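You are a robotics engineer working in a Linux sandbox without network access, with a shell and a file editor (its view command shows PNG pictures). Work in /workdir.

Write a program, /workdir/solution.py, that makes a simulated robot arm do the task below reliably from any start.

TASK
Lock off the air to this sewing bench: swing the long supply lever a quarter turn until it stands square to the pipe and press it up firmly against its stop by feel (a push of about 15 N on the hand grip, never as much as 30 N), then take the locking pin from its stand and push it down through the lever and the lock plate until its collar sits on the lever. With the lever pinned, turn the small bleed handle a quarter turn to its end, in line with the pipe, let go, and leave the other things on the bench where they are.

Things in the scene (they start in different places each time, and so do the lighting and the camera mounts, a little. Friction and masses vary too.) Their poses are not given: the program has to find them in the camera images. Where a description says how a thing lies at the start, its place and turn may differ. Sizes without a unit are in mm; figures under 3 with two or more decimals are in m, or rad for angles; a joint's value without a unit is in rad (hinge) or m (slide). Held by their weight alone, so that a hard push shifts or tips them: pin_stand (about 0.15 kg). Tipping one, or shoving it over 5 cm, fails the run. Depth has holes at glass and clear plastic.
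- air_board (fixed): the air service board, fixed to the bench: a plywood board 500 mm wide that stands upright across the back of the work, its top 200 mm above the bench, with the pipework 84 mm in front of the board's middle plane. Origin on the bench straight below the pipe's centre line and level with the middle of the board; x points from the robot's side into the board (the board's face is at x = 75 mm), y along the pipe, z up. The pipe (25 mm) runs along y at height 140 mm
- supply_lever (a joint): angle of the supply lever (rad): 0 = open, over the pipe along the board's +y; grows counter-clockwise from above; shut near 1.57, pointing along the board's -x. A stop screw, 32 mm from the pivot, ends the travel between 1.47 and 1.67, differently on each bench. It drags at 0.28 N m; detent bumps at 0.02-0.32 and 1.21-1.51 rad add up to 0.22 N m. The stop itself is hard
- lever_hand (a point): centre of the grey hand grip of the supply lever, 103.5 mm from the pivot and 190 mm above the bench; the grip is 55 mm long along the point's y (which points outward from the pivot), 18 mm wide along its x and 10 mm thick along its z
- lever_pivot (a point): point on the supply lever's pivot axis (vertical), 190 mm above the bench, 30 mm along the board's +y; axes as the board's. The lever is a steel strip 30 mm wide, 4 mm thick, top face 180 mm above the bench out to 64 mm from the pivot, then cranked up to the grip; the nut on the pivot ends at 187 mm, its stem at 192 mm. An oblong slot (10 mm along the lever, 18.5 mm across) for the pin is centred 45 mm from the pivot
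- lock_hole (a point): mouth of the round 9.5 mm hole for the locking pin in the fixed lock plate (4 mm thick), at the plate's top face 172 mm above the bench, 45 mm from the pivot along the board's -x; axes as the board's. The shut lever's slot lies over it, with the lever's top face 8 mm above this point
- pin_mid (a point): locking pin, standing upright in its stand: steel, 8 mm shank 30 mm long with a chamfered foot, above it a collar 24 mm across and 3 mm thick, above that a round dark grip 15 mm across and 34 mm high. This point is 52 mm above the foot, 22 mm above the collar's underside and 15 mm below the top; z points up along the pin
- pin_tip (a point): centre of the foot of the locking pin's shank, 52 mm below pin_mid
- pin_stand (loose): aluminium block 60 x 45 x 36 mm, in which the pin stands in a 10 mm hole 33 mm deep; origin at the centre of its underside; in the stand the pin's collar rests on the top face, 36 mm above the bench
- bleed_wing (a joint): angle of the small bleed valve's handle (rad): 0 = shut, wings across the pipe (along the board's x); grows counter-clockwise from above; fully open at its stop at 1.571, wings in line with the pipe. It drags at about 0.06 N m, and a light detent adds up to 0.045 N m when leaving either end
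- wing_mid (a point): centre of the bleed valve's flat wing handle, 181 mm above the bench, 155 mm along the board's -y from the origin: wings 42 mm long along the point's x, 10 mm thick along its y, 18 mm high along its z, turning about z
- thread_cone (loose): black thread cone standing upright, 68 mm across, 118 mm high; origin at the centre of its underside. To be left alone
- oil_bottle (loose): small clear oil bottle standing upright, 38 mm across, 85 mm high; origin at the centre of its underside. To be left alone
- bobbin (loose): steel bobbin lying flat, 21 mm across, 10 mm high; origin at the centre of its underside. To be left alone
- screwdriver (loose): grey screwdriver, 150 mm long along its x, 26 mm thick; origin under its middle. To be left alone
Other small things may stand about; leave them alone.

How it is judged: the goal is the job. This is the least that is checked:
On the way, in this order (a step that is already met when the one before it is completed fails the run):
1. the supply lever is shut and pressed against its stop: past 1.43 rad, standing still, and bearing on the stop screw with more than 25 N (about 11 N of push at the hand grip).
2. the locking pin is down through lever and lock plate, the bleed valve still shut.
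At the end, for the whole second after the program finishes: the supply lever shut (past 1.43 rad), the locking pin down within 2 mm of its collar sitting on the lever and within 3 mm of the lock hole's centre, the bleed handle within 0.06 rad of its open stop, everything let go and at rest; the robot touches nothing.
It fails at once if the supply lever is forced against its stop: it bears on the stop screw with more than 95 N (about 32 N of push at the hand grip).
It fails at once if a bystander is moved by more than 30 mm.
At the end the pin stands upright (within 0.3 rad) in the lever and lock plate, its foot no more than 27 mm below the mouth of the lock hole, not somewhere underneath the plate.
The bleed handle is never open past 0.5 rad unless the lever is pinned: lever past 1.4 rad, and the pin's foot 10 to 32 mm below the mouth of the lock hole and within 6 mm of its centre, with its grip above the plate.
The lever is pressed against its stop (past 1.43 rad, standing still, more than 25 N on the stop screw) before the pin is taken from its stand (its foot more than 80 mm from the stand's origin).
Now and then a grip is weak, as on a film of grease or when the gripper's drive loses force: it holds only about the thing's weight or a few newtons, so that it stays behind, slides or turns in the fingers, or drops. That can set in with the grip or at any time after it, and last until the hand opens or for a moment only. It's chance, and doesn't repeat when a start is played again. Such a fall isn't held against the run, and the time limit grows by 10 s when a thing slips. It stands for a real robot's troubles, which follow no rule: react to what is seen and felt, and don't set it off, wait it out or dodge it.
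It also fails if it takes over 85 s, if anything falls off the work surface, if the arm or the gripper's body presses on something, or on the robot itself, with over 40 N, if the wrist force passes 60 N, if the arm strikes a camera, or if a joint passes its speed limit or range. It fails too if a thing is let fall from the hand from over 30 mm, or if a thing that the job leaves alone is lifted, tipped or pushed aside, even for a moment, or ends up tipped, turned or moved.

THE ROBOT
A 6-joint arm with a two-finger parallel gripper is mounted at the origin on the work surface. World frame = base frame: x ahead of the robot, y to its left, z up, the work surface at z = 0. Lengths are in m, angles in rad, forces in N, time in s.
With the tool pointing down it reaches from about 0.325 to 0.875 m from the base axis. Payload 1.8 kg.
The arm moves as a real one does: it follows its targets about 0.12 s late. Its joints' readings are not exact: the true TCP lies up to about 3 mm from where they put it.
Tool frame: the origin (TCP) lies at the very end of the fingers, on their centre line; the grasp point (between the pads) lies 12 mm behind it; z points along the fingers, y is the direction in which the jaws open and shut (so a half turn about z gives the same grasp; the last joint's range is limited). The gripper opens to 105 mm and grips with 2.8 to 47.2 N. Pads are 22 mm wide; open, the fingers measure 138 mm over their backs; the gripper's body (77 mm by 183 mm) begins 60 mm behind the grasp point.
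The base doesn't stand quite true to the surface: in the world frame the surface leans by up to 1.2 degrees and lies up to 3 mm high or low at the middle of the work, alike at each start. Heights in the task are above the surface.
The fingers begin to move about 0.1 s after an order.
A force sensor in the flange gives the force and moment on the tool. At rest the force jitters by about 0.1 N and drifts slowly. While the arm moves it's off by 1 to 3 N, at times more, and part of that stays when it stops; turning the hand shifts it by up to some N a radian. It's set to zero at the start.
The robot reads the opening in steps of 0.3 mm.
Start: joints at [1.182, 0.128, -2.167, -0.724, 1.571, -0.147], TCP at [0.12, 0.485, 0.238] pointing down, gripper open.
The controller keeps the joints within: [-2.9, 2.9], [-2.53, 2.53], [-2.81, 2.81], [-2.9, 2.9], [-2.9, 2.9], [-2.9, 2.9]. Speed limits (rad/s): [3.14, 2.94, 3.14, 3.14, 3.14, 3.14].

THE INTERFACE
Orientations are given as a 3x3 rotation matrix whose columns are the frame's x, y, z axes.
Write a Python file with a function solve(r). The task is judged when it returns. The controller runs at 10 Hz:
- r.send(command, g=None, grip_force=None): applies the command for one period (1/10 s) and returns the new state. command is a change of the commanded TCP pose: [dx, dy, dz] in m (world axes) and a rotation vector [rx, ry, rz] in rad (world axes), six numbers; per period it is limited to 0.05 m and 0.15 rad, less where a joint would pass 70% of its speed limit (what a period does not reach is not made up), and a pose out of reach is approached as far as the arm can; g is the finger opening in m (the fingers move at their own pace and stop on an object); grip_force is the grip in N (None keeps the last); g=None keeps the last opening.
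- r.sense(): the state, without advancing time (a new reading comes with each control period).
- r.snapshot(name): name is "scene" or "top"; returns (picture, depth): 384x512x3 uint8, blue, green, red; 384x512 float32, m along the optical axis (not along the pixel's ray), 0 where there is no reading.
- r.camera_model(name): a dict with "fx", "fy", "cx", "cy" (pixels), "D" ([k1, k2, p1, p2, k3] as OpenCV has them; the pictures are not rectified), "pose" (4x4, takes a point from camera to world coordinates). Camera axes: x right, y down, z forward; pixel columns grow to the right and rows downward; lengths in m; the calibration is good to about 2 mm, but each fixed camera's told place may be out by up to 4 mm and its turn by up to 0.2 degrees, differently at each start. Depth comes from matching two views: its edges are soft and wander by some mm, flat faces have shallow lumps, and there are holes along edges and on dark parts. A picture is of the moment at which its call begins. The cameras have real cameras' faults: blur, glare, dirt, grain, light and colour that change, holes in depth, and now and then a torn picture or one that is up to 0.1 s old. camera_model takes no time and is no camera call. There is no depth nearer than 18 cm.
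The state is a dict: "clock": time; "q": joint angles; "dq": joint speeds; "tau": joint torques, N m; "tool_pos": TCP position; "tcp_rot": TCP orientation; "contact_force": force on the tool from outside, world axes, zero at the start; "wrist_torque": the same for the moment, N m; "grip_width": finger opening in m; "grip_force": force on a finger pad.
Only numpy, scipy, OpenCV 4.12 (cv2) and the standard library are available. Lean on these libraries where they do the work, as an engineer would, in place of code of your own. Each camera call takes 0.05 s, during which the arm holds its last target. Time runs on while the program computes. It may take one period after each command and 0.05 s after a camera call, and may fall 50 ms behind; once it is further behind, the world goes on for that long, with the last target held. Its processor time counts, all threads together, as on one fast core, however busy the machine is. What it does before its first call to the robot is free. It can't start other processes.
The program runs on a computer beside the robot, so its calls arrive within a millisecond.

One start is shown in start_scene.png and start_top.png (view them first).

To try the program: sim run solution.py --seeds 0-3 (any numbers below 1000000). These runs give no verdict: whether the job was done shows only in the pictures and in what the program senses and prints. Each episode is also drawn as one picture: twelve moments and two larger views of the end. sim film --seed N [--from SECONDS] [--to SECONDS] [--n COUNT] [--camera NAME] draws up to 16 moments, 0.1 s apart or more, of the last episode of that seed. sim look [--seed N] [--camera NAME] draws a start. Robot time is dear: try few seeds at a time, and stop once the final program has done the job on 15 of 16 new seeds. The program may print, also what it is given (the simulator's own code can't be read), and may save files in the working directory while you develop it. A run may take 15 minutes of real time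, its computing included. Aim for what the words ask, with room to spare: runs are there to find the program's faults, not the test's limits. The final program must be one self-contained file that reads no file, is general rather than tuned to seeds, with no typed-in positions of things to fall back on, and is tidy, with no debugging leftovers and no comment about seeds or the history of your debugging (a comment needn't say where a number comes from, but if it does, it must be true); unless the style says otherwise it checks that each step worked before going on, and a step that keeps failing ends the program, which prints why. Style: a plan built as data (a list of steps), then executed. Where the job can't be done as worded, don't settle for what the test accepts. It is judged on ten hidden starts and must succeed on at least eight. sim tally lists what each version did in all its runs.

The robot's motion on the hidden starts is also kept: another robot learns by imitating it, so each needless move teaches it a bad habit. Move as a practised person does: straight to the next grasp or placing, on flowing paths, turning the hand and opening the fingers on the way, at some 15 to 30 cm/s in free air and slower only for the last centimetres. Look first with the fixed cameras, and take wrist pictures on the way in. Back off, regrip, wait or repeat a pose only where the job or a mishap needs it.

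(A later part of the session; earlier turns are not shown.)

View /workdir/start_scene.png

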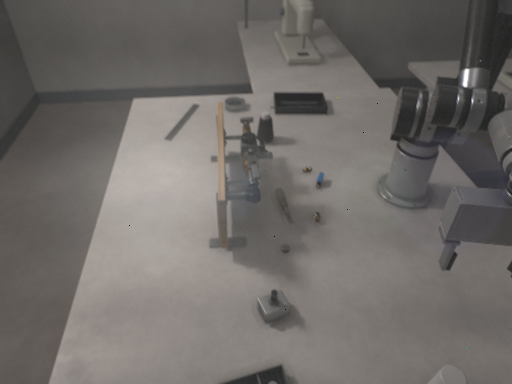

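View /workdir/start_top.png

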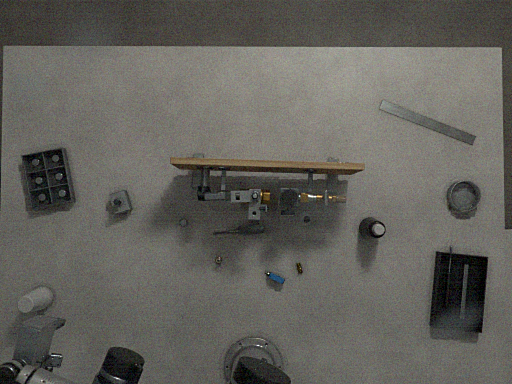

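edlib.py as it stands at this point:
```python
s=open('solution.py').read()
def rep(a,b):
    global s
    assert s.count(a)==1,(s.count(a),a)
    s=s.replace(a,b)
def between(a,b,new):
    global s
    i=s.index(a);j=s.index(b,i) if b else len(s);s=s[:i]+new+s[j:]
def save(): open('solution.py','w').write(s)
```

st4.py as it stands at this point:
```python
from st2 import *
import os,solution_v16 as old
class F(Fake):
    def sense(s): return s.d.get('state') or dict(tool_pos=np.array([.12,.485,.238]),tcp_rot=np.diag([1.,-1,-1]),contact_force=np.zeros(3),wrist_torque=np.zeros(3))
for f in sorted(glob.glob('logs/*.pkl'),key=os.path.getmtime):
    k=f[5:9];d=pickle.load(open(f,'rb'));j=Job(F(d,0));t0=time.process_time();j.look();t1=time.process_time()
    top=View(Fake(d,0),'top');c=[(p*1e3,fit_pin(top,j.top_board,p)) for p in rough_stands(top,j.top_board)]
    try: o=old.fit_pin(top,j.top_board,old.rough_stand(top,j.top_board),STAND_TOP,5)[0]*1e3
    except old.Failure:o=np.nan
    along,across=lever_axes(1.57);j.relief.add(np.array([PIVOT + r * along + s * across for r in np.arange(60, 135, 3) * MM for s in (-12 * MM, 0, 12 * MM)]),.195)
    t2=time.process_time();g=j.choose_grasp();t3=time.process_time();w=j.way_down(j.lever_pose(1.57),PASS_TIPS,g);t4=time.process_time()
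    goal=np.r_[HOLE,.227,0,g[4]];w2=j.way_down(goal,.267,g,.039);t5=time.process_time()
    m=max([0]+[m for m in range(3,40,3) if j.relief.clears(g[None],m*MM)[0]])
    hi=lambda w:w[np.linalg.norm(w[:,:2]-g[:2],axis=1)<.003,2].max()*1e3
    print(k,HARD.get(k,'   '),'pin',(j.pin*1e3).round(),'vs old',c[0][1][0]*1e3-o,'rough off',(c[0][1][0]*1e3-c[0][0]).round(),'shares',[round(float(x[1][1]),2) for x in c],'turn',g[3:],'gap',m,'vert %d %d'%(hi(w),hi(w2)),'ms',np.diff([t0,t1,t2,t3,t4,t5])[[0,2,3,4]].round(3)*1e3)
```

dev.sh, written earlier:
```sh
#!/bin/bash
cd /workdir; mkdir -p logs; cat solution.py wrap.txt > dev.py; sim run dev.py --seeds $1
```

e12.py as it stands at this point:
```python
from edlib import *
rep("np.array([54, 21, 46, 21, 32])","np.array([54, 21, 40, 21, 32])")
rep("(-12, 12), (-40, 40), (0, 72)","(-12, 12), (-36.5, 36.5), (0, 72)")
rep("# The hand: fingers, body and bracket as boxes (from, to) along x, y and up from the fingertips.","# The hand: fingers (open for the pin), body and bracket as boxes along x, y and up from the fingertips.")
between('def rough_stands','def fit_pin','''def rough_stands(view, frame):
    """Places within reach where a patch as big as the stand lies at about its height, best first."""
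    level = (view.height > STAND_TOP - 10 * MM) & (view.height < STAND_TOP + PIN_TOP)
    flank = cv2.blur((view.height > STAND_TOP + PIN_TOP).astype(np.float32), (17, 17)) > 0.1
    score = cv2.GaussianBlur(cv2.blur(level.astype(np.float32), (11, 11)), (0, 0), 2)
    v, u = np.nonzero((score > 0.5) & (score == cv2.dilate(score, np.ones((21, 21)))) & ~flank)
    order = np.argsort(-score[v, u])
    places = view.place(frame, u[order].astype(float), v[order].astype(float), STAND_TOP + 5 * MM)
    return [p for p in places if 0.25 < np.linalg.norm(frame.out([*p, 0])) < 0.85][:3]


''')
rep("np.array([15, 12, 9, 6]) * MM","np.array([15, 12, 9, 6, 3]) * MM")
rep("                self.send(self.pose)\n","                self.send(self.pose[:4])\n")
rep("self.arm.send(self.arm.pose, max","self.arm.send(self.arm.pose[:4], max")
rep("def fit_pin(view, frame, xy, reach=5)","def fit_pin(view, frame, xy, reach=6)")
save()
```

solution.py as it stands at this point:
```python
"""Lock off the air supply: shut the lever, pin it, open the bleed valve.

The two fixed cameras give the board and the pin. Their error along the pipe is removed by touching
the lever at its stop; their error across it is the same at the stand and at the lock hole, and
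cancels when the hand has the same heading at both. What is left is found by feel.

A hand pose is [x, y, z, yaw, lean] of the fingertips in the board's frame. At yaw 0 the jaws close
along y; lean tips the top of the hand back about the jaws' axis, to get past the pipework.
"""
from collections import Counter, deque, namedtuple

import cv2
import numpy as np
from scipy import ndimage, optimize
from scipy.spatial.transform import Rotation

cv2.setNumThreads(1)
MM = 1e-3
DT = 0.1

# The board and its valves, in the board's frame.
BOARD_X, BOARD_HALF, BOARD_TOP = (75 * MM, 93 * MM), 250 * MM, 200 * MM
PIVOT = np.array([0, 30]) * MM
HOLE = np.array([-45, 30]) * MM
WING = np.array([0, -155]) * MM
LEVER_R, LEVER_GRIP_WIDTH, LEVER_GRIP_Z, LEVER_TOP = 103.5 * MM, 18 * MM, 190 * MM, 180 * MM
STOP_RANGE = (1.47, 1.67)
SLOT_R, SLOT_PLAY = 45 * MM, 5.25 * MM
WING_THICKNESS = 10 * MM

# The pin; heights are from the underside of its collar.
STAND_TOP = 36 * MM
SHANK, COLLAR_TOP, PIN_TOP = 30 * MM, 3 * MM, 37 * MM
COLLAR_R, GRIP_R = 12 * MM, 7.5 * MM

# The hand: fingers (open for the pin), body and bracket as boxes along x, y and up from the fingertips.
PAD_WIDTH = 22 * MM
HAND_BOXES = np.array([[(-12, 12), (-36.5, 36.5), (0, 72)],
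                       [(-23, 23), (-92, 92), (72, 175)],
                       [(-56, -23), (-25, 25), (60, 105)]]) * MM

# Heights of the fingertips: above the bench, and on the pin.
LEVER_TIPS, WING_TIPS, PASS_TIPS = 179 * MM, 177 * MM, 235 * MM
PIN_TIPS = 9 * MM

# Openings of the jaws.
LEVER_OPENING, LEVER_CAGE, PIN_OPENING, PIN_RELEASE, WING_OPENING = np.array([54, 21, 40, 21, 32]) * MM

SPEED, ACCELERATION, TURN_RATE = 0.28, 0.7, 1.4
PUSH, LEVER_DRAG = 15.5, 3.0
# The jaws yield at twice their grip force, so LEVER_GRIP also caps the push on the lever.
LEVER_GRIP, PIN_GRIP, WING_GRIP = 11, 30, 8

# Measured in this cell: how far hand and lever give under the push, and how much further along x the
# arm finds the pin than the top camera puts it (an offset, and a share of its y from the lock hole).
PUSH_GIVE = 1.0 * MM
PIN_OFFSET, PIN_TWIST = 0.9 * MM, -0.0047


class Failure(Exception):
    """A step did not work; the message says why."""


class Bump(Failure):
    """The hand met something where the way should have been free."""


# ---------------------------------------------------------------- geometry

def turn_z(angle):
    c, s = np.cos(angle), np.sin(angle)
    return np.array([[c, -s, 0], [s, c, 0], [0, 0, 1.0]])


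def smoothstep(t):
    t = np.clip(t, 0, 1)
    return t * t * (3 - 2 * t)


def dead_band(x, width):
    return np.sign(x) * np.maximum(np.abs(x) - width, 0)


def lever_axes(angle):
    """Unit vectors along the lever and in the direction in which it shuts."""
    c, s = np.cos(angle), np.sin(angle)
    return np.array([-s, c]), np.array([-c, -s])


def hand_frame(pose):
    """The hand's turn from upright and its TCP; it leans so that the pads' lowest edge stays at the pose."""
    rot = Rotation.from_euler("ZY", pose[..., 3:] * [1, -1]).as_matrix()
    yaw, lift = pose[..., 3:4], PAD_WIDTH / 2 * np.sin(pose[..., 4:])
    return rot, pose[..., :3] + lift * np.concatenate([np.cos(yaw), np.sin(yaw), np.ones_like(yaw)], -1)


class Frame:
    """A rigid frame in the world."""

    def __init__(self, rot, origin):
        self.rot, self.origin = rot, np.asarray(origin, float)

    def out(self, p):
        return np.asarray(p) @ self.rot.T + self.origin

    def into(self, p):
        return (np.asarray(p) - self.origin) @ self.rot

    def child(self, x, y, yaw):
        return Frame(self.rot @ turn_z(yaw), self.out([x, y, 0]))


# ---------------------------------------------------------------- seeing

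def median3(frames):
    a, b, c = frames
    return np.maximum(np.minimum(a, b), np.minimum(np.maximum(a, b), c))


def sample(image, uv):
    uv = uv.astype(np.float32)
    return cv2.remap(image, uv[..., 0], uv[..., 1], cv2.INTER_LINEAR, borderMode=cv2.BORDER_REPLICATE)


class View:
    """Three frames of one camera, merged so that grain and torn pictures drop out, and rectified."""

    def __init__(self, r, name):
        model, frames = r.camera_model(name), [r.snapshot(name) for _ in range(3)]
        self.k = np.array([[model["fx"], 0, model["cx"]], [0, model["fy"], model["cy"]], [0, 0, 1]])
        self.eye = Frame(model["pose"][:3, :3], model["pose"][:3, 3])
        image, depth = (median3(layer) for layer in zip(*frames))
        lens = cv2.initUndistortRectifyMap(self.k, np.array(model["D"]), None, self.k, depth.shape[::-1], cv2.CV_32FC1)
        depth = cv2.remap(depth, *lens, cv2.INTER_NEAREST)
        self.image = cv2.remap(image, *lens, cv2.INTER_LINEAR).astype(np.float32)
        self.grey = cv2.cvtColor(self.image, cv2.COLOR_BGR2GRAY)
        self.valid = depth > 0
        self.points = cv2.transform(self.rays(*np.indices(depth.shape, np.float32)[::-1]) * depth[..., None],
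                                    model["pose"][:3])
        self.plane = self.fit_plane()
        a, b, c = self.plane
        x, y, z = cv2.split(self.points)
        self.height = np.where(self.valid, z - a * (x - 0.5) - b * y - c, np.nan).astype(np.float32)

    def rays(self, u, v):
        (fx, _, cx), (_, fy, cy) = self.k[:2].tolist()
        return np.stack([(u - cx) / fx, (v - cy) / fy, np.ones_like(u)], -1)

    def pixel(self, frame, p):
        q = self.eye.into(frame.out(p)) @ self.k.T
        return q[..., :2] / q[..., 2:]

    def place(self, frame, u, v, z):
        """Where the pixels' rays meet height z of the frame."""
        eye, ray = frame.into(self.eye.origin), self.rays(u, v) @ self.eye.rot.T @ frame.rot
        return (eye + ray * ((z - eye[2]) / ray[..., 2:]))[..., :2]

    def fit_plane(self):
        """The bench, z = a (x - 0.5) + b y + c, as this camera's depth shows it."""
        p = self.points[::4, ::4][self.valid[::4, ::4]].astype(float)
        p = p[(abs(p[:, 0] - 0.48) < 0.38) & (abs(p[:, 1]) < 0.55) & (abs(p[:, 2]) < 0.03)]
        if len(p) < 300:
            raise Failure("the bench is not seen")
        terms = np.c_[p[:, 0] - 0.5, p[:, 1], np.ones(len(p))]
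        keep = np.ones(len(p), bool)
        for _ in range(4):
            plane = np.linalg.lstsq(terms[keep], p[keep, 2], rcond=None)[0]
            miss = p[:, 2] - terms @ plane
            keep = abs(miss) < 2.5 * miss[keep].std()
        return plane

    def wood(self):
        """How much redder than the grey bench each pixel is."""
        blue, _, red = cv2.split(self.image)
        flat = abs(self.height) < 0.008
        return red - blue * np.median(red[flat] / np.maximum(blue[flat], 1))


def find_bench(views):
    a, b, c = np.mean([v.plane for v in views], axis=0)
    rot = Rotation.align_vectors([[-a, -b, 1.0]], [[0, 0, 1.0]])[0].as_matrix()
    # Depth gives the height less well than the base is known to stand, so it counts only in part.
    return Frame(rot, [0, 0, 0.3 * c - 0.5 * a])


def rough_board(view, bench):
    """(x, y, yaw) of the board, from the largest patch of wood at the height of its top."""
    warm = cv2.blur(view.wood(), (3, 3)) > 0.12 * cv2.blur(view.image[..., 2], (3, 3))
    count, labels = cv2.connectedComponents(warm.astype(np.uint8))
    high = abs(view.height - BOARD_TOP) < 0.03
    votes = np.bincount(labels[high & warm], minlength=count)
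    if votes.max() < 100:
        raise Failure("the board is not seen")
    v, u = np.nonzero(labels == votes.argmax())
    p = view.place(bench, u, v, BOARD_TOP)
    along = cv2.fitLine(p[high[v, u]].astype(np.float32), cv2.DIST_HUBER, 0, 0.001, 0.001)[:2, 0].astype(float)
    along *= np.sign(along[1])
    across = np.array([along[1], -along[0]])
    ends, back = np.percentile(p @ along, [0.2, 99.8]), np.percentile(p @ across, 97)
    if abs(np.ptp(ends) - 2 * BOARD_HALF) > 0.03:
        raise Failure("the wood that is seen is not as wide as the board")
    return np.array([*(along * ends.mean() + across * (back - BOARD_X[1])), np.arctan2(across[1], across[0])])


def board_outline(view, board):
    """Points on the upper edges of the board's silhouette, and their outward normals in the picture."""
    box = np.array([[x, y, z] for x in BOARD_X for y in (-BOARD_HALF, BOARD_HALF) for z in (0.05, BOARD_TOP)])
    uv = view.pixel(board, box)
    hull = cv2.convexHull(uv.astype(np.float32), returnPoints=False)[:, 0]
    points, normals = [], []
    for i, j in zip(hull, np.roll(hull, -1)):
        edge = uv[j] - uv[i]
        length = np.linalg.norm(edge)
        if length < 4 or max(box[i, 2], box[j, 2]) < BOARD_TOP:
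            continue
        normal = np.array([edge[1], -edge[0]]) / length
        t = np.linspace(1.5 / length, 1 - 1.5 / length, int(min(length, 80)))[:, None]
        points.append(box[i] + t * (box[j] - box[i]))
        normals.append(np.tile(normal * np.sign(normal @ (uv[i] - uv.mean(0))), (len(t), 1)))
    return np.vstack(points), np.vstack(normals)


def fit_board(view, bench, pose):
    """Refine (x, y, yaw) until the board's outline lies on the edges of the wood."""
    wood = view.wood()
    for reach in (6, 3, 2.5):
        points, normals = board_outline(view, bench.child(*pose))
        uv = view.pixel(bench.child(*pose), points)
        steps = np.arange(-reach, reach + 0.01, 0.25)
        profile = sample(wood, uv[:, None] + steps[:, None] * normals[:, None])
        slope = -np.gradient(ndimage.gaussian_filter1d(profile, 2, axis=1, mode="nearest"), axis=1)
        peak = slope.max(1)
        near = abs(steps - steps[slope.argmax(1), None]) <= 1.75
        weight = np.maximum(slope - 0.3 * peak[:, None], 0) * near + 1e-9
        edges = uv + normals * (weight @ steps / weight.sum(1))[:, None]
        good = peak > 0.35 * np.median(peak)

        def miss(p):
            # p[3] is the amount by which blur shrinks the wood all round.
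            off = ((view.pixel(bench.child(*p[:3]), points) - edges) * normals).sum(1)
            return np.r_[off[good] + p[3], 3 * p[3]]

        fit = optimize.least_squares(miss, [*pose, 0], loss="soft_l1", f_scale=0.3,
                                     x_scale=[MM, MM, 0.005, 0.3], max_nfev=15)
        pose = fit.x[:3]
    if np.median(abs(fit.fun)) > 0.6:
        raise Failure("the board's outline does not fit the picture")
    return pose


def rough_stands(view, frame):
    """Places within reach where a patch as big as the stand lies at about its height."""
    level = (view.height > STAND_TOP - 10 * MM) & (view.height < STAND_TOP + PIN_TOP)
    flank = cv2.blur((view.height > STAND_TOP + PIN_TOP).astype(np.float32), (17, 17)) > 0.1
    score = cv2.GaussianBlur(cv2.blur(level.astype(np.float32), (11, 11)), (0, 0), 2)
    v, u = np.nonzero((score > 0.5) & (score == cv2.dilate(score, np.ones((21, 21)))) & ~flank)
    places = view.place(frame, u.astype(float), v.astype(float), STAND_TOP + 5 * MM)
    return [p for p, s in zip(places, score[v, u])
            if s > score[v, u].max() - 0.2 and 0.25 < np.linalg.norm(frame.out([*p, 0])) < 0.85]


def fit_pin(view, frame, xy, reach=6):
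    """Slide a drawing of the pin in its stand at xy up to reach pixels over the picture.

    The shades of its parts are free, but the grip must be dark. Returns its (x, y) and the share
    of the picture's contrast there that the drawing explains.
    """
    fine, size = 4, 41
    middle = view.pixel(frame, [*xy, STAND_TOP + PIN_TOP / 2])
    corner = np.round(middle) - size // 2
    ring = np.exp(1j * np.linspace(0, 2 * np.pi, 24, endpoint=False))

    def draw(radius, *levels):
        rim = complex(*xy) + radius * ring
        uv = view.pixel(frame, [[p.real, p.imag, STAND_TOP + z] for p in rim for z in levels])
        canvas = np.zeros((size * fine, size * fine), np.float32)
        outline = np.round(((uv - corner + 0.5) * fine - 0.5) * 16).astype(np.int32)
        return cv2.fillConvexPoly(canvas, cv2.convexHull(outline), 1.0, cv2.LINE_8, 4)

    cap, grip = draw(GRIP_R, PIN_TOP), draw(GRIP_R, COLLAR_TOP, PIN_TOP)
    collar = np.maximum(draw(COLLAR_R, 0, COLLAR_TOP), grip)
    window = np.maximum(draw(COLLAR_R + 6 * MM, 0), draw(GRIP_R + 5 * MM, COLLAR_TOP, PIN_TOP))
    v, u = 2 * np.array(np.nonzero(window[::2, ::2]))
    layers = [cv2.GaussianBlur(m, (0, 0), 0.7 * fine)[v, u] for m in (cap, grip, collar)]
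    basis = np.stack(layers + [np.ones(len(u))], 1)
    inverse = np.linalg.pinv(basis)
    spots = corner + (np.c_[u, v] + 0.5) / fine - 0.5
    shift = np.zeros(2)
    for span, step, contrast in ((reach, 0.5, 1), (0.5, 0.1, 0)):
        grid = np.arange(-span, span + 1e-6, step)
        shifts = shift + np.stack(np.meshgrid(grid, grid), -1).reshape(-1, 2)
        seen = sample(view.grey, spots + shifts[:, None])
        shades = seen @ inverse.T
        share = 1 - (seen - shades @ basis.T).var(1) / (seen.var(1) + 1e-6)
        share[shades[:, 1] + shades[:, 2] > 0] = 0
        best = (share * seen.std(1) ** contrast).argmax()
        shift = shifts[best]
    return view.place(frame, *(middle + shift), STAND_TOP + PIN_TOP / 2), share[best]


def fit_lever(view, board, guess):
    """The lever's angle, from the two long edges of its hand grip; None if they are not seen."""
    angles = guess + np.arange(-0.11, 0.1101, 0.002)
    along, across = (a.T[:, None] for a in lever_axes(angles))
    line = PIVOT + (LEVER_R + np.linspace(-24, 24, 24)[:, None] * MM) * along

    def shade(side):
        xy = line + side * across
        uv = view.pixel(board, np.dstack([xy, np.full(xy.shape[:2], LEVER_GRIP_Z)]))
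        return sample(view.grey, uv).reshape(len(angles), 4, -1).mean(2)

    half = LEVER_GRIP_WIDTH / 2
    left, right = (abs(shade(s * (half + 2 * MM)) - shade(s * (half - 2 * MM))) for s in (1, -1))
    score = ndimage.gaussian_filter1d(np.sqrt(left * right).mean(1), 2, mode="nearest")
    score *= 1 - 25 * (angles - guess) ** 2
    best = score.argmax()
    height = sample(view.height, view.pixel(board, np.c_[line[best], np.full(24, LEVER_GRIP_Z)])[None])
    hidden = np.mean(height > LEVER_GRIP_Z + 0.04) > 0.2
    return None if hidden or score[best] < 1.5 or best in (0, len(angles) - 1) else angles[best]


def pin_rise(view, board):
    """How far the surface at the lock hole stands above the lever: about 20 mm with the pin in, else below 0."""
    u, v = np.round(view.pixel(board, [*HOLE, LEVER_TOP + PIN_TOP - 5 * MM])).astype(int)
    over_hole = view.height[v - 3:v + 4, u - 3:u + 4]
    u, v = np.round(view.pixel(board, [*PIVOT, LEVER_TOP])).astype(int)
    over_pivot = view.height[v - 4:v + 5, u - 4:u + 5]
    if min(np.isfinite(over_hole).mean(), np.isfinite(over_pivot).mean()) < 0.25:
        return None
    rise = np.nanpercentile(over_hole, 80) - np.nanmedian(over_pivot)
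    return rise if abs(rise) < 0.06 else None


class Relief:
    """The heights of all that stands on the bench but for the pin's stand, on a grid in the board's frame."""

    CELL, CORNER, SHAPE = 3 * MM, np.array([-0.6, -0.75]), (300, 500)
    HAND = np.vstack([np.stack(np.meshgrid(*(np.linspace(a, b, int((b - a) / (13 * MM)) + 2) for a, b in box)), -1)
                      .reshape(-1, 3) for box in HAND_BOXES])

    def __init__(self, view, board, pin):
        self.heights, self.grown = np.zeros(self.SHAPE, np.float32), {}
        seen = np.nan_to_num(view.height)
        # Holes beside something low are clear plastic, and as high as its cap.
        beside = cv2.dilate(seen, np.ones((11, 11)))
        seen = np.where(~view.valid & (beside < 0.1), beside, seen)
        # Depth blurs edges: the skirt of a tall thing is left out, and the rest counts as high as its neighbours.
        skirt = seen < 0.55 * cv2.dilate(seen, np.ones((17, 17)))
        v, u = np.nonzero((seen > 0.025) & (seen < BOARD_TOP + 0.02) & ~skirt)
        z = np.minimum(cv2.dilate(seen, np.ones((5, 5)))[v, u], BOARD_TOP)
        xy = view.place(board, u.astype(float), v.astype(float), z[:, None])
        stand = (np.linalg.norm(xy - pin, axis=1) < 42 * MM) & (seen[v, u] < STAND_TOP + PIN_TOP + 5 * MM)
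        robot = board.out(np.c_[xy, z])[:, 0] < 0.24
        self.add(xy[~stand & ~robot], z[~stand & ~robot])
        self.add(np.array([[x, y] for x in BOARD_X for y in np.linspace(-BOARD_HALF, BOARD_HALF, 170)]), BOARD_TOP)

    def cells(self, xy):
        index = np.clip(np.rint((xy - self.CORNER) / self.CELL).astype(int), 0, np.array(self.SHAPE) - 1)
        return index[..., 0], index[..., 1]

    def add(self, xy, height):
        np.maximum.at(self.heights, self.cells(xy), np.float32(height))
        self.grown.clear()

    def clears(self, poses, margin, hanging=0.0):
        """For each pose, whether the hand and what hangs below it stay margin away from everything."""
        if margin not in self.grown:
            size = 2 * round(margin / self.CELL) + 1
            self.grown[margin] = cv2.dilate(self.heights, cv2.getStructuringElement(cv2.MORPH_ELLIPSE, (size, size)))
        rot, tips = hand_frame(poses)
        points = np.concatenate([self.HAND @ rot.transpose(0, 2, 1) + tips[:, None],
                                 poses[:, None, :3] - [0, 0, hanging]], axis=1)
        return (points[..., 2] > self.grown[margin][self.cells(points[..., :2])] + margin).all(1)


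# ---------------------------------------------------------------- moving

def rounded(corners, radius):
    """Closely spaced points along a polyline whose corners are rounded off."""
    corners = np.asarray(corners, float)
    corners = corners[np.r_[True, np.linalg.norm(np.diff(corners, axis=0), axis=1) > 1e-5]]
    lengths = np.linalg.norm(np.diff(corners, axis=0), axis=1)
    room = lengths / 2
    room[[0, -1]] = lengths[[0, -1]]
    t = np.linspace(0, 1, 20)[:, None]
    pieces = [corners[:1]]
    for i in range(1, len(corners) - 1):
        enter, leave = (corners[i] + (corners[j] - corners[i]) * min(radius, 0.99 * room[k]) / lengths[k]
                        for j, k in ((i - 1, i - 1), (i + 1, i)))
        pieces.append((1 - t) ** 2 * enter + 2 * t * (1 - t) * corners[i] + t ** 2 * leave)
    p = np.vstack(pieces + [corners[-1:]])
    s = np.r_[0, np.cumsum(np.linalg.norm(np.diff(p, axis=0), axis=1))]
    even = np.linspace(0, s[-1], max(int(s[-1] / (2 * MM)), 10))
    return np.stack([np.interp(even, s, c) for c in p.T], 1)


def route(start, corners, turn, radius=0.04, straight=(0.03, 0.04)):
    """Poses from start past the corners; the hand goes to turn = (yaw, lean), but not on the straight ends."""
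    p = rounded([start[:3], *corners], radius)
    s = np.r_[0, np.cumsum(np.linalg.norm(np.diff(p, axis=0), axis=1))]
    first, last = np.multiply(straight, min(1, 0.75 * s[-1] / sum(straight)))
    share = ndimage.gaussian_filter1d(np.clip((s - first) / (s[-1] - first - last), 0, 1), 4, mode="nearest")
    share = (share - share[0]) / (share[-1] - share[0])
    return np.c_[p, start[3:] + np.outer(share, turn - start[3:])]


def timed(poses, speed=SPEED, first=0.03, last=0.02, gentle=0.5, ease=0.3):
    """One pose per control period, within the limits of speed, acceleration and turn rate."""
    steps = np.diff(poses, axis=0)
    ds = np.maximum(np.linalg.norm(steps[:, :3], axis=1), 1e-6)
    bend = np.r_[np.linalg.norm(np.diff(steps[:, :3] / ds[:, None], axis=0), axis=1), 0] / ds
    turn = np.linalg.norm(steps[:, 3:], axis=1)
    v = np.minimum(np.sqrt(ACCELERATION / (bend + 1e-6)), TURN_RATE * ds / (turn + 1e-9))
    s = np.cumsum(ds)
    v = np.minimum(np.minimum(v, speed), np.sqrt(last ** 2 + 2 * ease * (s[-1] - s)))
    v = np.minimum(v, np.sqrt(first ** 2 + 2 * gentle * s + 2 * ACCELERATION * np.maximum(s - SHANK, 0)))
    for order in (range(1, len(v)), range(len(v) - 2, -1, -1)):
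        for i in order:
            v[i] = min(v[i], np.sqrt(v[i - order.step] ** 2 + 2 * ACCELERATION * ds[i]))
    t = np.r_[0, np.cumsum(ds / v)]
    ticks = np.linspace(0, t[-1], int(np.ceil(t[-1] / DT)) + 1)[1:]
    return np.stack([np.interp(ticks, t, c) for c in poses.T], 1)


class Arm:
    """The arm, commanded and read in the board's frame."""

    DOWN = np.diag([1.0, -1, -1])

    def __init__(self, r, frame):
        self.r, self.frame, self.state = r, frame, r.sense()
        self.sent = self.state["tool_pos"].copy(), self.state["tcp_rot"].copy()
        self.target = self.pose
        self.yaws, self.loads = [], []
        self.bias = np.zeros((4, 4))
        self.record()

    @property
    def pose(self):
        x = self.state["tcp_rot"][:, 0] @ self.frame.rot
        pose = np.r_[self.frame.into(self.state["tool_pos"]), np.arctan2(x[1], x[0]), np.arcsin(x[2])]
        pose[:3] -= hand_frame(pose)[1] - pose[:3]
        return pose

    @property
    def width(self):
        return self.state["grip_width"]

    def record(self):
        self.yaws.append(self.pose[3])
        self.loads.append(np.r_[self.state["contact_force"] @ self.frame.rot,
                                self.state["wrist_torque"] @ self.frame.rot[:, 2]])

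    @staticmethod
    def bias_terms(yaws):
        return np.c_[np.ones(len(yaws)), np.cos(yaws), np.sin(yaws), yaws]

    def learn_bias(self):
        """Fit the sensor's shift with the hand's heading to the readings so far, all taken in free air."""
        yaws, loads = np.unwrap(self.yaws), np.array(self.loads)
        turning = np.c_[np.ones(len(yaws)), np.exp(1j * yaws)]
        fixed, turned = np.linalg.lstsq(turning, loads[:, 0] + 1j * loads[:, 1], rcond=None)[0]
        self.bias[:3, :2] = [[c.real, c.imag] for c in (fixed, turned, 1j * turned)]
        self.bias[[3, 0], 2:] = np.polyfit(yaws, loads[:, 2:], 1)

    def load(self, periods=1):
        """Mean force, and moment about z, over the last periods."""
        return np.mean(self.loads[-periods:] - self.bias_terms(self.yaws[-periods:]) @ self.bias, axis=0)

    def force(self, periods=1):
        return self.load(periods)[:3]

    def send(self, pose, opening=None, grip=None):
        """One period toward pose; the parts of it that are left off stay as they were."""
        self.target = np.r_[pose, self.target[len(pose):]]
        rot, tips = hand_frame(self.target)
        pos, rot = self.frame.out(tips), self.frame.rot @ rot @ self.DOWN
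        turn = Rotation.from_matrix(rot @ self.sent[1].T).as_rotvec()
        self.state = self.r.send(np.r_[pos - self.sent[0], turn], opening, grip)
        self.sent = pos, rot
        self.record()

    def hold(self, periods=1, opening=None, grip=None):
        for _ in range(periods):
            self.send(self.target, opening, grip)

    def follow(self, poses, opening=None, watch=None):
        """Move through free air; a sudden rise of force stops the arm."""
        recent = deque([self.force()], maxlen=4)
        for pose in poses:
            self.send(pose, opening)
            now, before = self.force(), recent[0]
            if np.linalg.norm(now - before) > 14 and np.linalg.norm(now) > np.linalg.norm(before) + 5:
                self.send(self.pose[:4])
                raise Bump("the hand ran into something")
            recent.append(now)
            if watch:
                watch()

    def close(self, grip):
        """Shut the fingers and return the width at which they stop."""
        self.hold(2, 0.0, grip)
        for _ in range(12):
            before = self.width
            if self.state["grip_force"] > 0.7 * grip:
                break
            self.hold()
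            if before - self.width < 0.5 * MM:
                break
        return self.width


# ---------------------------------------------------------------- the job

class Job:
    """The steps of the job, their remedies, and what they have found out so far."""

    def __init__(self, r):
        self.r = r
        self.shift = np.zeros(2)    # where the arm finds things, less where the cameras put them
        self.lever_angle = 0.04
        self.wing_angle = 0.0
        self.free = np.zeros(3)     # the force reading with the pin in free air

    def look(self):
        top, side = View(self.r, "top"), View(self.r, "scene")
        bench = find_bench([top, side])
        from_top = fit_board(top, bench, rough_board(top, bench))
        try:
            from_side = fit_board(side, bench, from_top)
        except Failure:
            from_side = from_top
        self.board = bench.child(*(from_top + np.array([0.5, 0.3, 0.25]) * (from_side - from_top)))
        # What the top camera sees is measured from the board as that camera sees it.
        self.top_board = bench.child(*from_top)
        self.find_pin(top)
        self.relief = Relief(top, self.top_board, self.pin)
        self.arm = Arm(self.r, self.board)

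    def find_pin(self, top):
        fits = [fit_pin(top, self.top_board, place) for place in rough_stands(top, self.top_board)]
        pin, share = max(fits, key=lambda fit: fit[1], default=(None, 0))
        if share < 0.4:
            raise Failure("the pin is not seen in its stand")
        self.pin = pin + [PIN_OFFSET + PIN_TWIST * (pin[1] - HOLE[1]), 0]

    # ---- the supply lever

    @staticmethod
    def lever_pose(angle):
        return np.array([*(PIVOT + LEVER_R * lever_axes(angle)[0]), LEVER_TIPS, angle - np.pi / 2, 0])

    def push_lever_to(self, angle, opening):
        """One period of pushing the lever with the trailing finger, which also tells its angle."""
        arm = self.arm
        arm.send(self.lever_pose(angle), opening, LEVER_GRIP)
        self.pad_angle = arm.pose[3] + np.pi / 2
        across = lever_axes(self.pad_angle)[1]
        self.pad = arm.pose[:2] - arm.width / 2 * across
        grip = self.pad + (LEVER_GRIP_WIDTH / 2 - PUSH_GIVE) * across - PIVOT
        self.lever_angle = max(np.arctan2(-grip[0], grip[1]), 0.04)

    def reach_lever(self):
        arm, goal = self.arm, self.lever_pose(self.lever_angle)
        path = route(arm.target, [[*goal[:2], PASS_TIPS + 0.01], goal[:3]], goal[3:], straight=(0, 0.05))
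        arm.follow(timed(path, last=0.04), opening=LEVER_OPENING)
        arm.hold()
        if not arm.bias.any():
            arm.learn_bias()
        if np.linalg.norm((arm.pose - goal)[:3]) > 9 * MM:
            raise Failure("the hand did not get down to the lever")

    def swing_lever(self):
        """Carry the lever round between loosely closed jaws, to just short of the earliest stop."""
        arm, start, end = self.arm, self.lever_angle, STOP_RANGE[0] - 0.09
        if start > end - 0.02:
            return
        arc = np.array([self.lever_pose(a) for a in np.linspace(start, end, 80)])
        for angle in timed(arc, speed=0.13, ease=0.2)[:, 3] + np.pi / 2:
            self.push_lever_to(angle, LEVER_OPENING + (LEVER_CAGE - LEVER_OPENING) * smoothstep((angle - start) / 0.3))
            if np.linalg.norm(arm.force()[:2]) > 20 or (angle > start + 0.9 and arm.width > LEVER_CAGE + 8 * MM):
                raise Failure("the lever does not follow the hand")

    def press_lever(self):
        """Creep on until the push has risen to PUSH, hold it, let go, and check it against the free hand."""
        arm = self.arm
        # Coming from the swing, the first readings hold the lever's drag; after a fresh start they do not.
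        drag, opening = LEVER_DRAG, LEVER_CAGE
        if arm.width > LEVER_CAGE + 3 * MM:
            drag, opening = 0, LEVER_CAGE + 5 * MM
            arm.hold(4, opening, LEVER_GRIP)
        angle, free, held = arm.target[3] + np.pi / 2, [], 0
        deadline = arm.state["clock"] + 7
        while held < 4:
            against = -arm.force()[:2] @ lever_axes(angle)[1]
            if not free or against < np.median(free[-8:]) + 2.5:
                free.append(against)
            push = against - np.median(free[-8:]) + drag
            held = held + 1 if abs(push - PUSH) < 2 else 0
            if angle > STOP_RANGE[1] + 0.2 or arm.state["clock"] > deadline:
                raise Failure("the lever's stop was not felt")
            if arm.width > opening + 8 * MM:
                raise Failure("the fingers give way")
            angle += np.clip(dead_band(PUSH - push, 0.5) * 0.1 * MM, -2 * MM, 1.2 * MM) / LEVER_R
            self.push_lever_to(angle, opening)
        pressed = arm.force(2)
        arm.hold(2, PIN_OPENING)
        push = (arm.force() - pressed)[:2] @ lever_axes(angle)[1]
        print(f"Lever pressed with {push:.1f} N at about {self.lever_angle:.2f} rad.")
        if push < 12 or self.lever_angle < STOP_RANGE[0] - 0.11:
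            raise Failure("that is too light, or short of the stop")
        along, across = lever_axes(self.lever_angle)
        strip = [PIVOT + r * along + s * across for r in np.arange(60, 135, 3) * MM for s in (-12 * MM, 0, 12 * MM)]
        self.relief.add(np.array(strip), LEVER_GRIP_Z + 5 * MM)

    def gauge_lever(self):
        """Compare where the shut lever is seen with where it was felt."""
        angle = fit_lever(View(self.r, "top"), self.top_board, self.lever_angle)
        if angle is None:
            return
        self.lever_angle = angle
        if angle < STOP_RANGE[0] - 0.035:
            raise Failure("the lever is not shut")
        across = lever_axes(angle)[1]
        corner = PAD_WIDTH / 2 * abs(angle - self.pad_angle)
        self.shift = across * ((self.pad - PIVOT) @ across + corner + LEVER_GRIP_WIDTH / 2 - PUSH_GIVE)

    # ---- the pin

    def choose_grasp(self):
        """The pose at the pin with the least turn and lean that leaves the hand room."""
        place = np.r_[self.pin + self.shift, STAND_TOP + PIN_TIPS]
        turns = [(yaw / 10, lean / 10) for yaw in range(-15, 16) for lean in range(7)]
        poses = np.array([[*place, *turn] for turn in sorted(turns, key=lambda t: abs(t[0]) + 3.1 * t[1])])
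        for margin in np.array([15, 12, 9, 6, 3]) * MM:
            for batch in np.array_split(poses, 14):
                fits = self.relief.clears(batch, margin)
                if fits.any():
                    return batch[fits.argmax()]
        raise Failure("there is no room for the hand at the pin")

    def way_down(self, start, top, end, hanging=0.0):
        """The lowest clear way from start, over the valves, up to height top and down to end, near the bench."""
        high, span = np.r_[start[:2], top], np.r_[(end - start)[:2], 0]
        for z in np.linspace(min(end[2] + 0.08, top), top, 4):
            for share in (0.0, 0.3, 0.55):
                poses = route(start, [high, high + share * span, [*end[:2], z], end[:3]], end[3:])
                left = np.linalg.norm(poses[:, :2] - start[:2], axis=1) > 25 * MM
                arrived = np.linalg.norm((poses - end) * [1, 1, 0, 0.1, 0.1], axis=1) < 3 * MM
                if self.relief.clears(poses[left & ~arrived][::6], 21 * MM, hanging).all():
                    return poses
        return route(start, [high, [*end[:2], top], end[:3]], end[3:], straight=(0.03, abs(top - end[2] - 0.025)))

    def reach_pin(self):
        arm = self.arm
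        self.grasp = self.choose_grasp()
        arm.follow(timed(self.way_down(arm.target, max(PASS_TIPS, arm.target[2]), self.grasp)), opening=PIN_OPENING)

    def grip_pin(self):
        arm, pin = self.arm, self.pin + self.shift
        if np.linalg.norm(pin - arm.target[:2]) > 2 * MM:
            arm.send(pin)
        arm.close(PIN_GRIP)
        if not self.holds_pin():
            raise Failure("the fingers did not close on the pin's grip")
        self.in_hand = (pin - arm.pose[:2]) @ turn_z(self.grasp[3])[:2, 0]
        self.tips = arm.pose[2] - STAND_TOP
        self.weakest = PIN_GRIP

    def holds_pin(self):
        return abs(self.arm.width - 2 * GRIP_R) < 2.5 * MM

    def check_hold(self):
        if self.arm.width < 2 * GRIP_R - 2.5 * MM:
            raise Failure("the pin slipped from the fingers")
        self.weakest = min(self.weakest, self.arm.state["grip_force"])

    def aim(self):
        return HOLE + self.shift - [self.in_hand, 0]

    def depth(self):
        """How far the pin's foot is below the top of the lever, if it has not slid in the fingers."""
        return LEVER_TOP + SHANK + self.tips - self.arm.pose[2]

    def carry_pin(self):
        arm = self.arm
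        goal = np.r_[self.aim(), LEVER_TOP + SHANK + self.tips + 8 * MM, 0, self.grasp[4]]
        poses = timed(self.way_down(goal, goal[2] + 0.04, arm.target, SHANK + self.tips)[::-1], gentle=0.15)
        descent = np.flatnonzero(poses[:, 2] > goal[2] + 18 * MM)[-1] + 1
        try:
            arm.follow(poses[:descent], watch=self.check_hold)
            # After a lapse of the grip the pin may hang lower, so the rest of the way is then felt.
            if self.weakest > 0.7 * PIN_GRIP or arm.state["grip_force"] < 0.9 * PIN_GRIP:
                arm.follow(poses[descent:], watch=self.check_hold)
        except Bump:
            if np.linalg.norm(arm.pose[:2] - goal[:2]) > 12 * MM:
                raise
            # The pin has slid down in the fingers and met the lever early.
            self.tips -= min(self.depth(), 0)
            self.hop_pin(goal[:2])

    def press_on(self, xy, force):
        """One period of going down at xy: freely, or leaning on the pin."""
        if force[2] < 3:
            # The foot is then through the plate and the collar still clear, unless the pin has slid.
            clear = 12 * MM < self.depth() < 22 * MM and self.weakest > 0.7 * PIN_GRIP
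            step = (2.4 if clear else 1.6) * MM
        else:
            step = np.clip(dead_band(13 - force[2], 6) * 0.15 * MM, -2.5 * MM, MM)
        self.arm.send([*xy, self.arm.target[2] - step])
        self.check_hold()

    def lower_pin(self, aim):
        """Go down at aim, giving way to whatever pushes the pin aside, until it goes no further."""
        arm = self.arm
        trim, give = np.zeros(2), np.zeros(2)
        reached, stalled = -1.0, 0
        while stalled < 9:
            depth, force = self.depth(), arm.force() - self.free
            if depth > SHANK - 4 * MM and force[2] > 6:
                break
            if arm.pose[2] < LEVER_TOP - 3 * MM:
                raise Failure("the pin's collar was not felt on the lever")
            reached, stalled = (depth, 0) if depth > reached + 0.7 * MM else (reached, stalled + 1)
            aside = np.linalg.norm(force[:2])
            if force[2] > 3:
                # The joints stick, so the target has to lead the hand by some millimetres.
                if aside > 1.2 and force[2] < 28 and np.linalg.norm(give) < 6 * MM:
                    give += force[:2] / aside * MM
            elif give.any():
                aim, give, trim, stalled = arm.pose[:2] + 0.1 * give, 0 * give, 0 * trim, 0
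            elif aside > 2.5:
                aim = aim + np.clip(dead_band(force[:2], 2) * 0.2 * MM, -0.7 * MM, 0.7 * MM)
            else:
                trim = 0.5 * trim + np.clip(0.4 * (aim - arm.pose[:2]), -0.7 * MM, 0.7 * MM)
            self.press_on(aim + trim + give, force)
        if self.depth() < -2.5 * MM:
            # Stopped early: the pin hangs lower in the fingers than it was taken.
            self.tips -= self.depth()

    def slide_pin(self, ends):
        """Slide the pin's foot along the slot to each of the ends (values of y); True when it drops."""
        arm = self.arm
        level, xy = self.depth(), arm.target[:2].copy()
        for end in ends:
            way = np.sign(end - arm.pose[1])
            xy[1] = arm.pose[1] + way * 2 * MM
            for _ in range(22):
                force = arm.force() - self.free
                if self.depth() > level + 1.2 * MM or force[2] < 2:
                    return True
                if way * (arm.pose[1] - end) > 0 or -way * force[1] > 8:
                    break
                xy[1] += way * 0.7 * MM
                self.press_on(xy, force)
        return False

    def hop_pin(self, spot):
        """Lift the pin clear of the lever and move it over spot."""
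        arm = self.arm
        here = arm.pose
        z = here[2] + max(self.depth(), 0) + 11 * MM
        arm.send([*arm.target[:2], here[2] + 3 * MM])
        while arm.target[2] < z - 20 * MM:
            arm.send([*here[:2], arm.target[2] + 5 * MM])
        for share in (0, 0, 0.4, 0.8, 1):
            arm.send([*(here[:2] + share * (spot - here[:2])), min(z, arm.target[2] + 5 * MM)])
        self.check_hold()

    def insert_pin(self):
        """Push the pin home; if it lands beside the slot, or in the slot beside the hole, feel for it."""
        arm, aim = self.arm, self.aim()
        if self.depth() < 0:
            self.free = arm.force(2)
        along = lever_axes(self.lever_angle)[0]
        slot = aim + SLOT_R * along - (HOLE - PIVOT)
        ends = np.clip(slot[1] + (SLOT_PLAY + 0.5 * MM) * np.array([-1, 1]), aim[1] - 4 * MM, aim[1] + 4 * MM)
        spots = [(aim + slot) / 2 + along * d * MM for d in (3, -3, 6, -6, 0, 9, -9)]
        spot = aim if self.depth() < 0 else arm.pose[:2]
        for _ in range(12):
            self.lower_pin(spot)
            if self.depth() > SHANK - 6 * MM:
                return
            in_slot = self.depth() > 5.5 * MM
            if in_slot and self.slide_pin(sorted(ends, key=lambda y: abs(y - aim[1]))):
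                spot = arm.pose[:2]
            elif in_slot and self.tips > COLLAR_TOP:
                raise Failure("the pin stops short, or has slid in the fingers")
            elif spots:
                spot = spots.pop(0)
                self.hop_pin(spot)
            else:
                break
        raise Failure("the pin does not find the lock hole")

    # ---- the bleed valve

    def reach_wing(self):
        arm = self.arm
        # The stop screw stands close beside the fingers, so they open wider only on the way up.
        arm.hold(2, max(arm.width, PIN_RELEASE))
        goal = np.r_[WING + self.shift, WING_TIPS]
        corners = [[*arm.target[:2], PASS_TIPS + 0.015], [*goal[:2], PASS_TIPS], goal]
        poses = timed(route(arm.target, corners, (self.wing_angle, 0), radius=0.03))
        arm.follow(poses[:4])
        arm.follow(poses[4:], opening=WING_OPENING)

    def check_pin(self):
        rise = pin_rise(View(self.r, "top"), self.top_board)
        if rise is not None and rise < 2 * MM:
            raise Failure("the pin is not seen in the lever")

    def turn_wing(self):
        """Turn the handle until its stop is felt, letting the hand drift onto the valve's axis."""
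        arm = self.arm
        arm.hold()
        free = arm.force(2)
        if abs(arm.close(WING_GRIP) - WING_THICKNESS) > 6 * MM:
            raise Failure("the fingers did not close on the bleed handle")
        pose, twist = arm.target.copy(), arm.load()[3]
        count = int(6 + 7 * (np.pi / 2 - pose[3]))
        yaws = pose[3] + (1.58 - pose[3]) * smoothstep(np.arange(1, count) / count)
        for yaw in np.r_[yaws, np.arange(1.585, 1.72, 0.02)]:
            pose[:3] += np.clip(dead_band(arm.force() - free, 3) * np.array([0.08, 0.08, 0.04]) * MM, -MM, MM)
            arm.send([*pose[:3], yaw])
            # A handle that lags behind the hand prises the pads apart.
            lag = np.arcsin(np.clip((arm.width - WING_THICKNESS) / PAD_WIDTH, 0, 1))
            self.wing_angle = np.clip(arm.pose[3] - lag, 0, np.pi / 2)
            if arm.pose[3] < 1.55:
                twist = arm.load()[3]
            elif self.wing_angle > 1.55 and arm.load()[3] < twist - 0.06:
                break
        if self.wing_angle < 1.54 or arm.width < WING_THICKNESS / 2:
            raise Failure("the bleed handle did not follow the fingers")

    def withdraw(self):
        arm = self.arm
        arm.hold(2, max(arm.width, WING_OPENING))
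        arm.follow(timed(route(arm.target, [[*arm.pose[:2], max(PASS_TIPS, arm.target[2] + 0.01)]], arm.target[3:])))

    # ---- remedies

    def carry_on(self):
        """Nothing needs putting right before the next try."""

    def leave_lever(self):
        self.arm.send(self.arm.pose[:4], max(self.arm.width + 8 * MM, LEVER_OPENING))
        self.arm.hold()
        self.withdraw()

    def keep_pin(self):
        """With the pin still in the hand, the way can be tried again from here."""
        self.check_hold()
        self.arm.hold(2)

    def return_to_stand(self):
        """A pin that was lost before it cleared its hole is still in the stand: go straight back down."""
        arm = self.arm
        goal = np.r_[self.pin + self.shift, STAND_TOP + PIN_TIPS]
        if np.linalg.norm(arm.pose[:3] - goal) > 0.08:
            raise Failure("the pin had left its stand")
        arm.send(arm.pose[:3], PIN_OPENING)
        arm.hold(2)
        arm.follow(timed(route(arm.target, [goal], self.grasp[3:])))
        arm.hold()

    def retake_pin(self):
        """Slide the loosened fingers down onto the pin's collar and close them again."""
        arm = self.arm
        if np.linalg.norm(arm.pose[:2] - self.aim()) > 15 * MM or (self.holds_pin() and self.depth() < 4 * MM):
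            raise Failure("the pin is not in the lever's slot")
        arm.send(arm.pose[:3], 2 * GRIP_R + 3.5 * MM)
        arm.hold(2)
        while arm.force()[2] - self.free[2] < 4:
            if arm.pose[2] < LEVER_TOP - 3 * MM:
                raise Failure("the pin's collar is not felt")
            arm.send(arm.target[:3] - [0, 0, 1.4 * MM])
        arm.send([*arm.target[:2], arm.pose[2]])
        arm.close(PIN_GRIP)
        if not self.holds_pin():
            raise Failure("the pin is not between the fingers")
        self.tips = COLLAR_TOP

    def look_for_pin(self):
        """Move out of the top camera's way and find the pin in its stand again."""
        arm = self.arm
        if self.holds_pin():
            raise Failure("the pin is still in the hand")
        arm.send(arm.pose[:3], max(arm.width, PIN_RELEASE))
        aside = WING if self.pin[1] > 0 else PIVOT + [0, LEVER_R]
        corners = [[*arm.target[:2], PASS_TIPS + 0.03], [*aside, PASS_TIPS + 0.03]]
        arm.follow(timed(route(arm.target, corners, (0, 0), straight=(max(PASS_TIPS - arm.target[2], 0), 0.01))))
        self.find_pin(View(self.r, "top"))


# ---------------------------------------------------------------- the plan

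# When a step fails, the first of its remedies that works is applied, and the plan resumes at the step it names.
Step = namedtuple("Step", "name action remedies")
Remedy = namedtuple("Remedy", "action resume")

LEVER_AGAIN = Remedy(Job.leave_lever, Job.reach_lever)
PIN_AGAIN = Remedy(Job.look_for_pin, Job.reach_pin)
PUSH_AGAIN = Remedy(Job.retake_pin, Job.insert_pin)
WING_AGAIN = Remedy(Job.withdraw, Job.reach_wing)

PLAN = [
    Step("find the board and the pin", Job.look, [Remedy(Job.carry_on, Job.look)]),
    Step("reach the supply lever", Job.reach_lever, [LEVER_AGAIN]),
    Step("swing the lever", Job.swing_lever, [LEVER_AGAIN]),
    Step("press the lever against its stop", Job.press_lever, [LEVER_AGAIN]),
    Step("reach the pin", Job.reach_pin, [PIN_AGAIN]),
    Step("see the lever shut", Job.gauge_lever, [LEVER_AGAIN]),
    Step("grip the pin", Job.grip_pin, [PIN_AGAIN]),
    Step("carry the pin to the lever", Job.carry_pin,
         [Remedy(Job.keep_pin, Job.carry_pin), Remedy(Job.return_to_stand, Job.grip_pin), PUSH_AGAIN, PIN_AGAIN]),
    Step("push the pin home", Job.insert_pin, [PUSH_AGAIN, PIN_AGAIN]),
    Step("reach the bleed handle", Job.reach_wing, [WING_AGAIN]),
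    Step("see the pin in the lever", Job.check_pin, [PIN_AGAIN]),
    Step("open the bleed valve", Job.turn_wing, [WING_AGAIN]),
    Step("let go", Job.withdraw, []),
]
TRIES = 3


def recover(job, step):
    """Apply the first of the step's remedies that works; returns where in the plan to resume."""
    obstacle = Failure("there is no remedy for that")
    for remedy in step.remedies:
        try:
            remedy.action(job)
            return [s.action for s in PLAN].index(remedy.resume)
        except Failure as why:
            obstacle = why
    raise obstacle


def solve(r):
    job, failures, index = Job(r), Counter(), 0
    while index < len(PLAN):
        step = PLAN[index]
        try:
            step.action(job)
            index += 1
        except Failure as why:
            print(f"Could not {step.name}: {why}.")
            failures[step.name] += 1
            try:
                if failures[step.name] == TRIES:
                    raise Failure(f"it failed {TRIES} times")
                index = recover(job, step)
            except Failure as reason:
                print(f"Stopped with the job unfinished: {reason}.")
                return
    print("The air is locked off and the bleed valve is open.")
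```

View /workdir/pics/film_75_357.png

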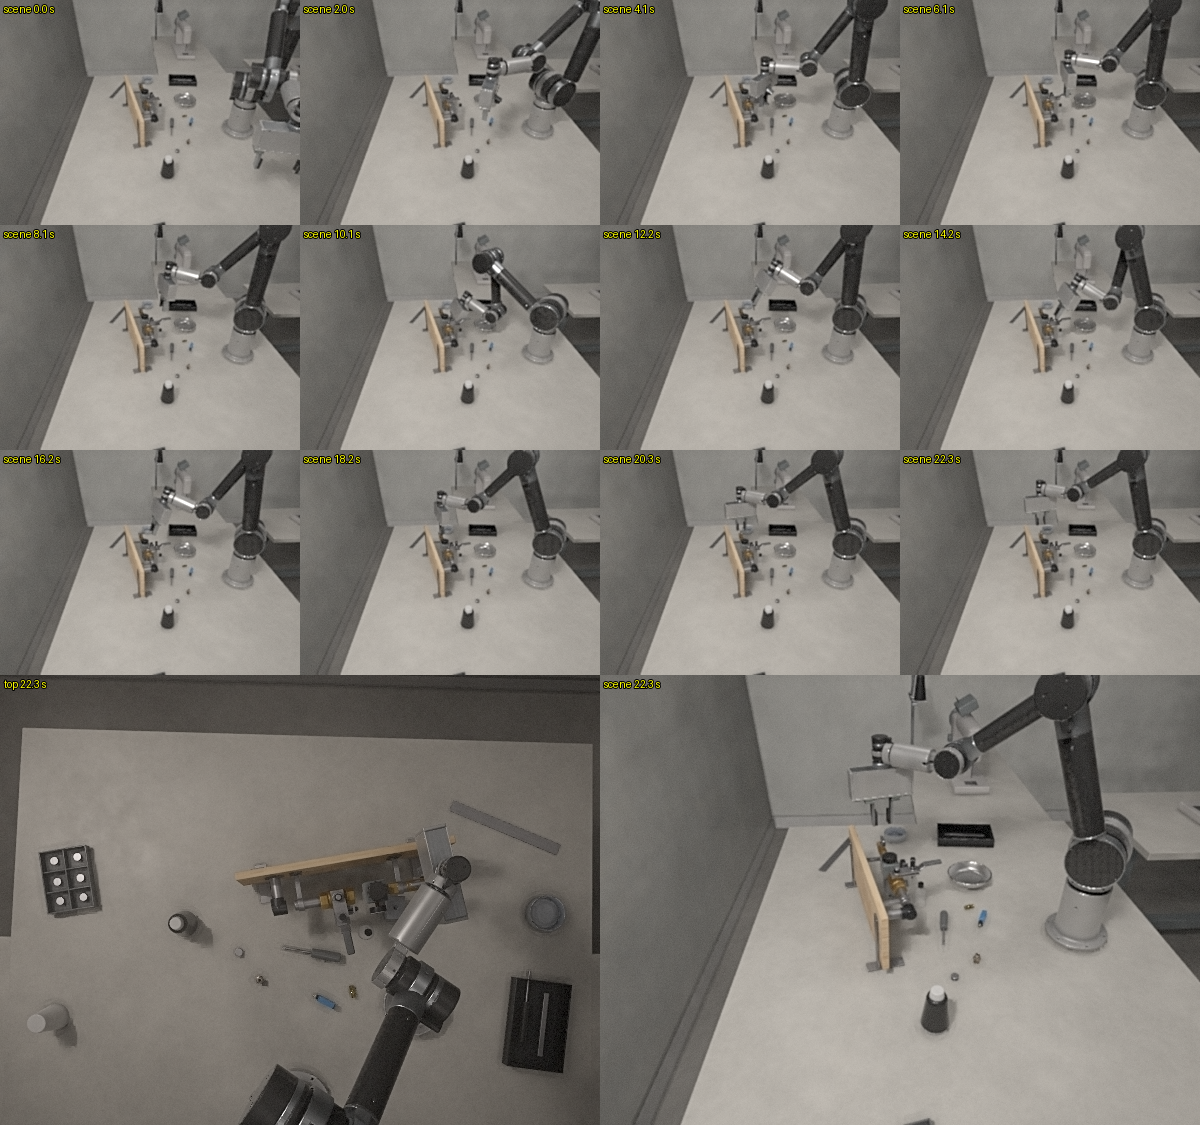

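```bash
cd /workdir && cat > e15.py <<'EOF'
from edlib import *
rep("np.array([54, 21, 40, 21, 32])","np.array([54, 21, 46, 21, 32])")
rep("(-12, 12), (-36.5, 36.5), (0, 72)","(-12, 12), (-39.5, 39.5), (0, 72)")
save()
EOF
python3 e15.py; export OMP_NUM_THREADS=1 OPENBLAS_NUM_THREADS=1; python3 st4.py | cut -c1-30,70- | grep -v "turn .0.00 0.00. gap 39"; unset OMP_NUM_THREADS OPENBLAS_NUM_THREADS; ./dev.sh 315,346,364 | grep -v -e printed -e drawn; sim tally | tail -2
```

```text
bc8d     pin [-147.00  148.00].00] shares [0.75] turn [-0.20  0.00] gap 15 vert 212 245 ms [52.00  2.00 11.00 10.00]
0d1b     pin [-255.00 -315.00]-1.00] shares [0.94] turn [0.00 0.00] gap 36 vert 105 105 ms [53.00  2.00  5.00  3.00]
e76e     pin [ -43.00 -242.00]-0.00] shares [0.8] turn [0.20 0.00] gap 18 vert 141 155 ms [55.00  2.00  7.00  7.00]
7af7     pin [ -31.00 -316.00]-7.00] shares [0.94] turn [0.00 0.00] gap 18 vert 105 107 ms [51.00  2.00  4.00  4.00]
5c24 333 pin [-48.00 204.00] v shares [0.94] turn [-0.30  0.00] gap 18 vert 213 244 ms [51.00  2.00 13.00 12.00]
14e9 320 pin [ 76.00 338.00] v.00] shares [0.85] turn [-0.50  0.00] gap 18 vert 213 245 ms [55.00  2.00 18.00 15.00]
1d4f 315 pin [ 25.00 277.00] v0] shares [0.85] turn [-0.80  0.00] gap 18 vert 213 245 ms [51.00  3.00 16.00 14.00]
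b19b 341 pin [ -94.00 -259.00]-2.00] shares [0.96] turn [0.00 0.00] gap 18 vert 105 107 ms [51.00  2.00  4.00  2.00]
412e 346 pin [   7.00 -288.00]-3.00] shares [0.9] turn [0.80 0.00] gap 15 vert 177 153 ms [48.00  3.00 10.00  7.00]
7947 362 pin [-199.00 -358.00]-7.00] shares [0.79] turn [0.00 0.00] gap 15 vert 105 104 ms [53.00  2.00  4.00  1.00]
e015 364 pin [  99.00 -327.00]0] shares [0.94] turn [-0.50  0.00] gap 18 vert 213 245 ms [47.00  2.00 19.00 17.00]
6f73 328 pin [-44.00 164.00] vhares [0.94] turn [-0.10  0.20] gap 15 vert 212 244 ms [49.00  2.00 11.00  8.00]
4e1f 357 pin [ -41.00 -120.00]0] shares [0.93] turn [0.20 0.30] gap 3 vert 212 243 ms [53.00 31.00 12.00 10.00]
f306 208 pin [ 64.00 297.00] vhares [0.84] turn [-0.70  0.00] gap 15 vert 213 244 ms [47.00  2.00 16.00 14.00]
38ee 361 pin [  68.00 -289.00]0] shares [0.79] turn [1.20 0.00] gap 15 vert 213 245 ms [49.00  3.00 18.00 15.00]
seed 315: ran (22.8 s)
  peaks (forces smoothed over 0.04 s; joint_speed as a share of its limit): {'wrist_N': 19.97, 'joint_speed': 0.47}
    Lever pressed with 16.1 N at about 1.51 rad.
    The air is locked off and the bleed valve is open.
    LOG 1d4f
seed 346: ran (23.7 s)
  peaks (forces smoothed over 0.04 s; joint_speed as a share of its limit): {'wrist_N': 17.53, 'joint_speed': 0.47}
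    Lever pressed with 15.8 N at about 1.59 rad.
    The air is locked off and the bleed valve is open.
    LOG 412e
seed 364: ran (24.1 s)
  peaks (forces smoothed over 0.04 s; joint_speed as a share of its limit): {'wrist_N': 19.41, 'joint_speed': 0.47}
    Lever pressed with 16.2 N at about 1.50 rad.
    The air is locked off and the bleed valve is open.
    LOG e015
3 run
version 20, dev.py: 3 runs, on seeds 315,346,364; peak wrist force 20 N, highest fall 0 mm, largest shift of a thing to be left alone 3 mm
The program as it stands hasn't run.
```

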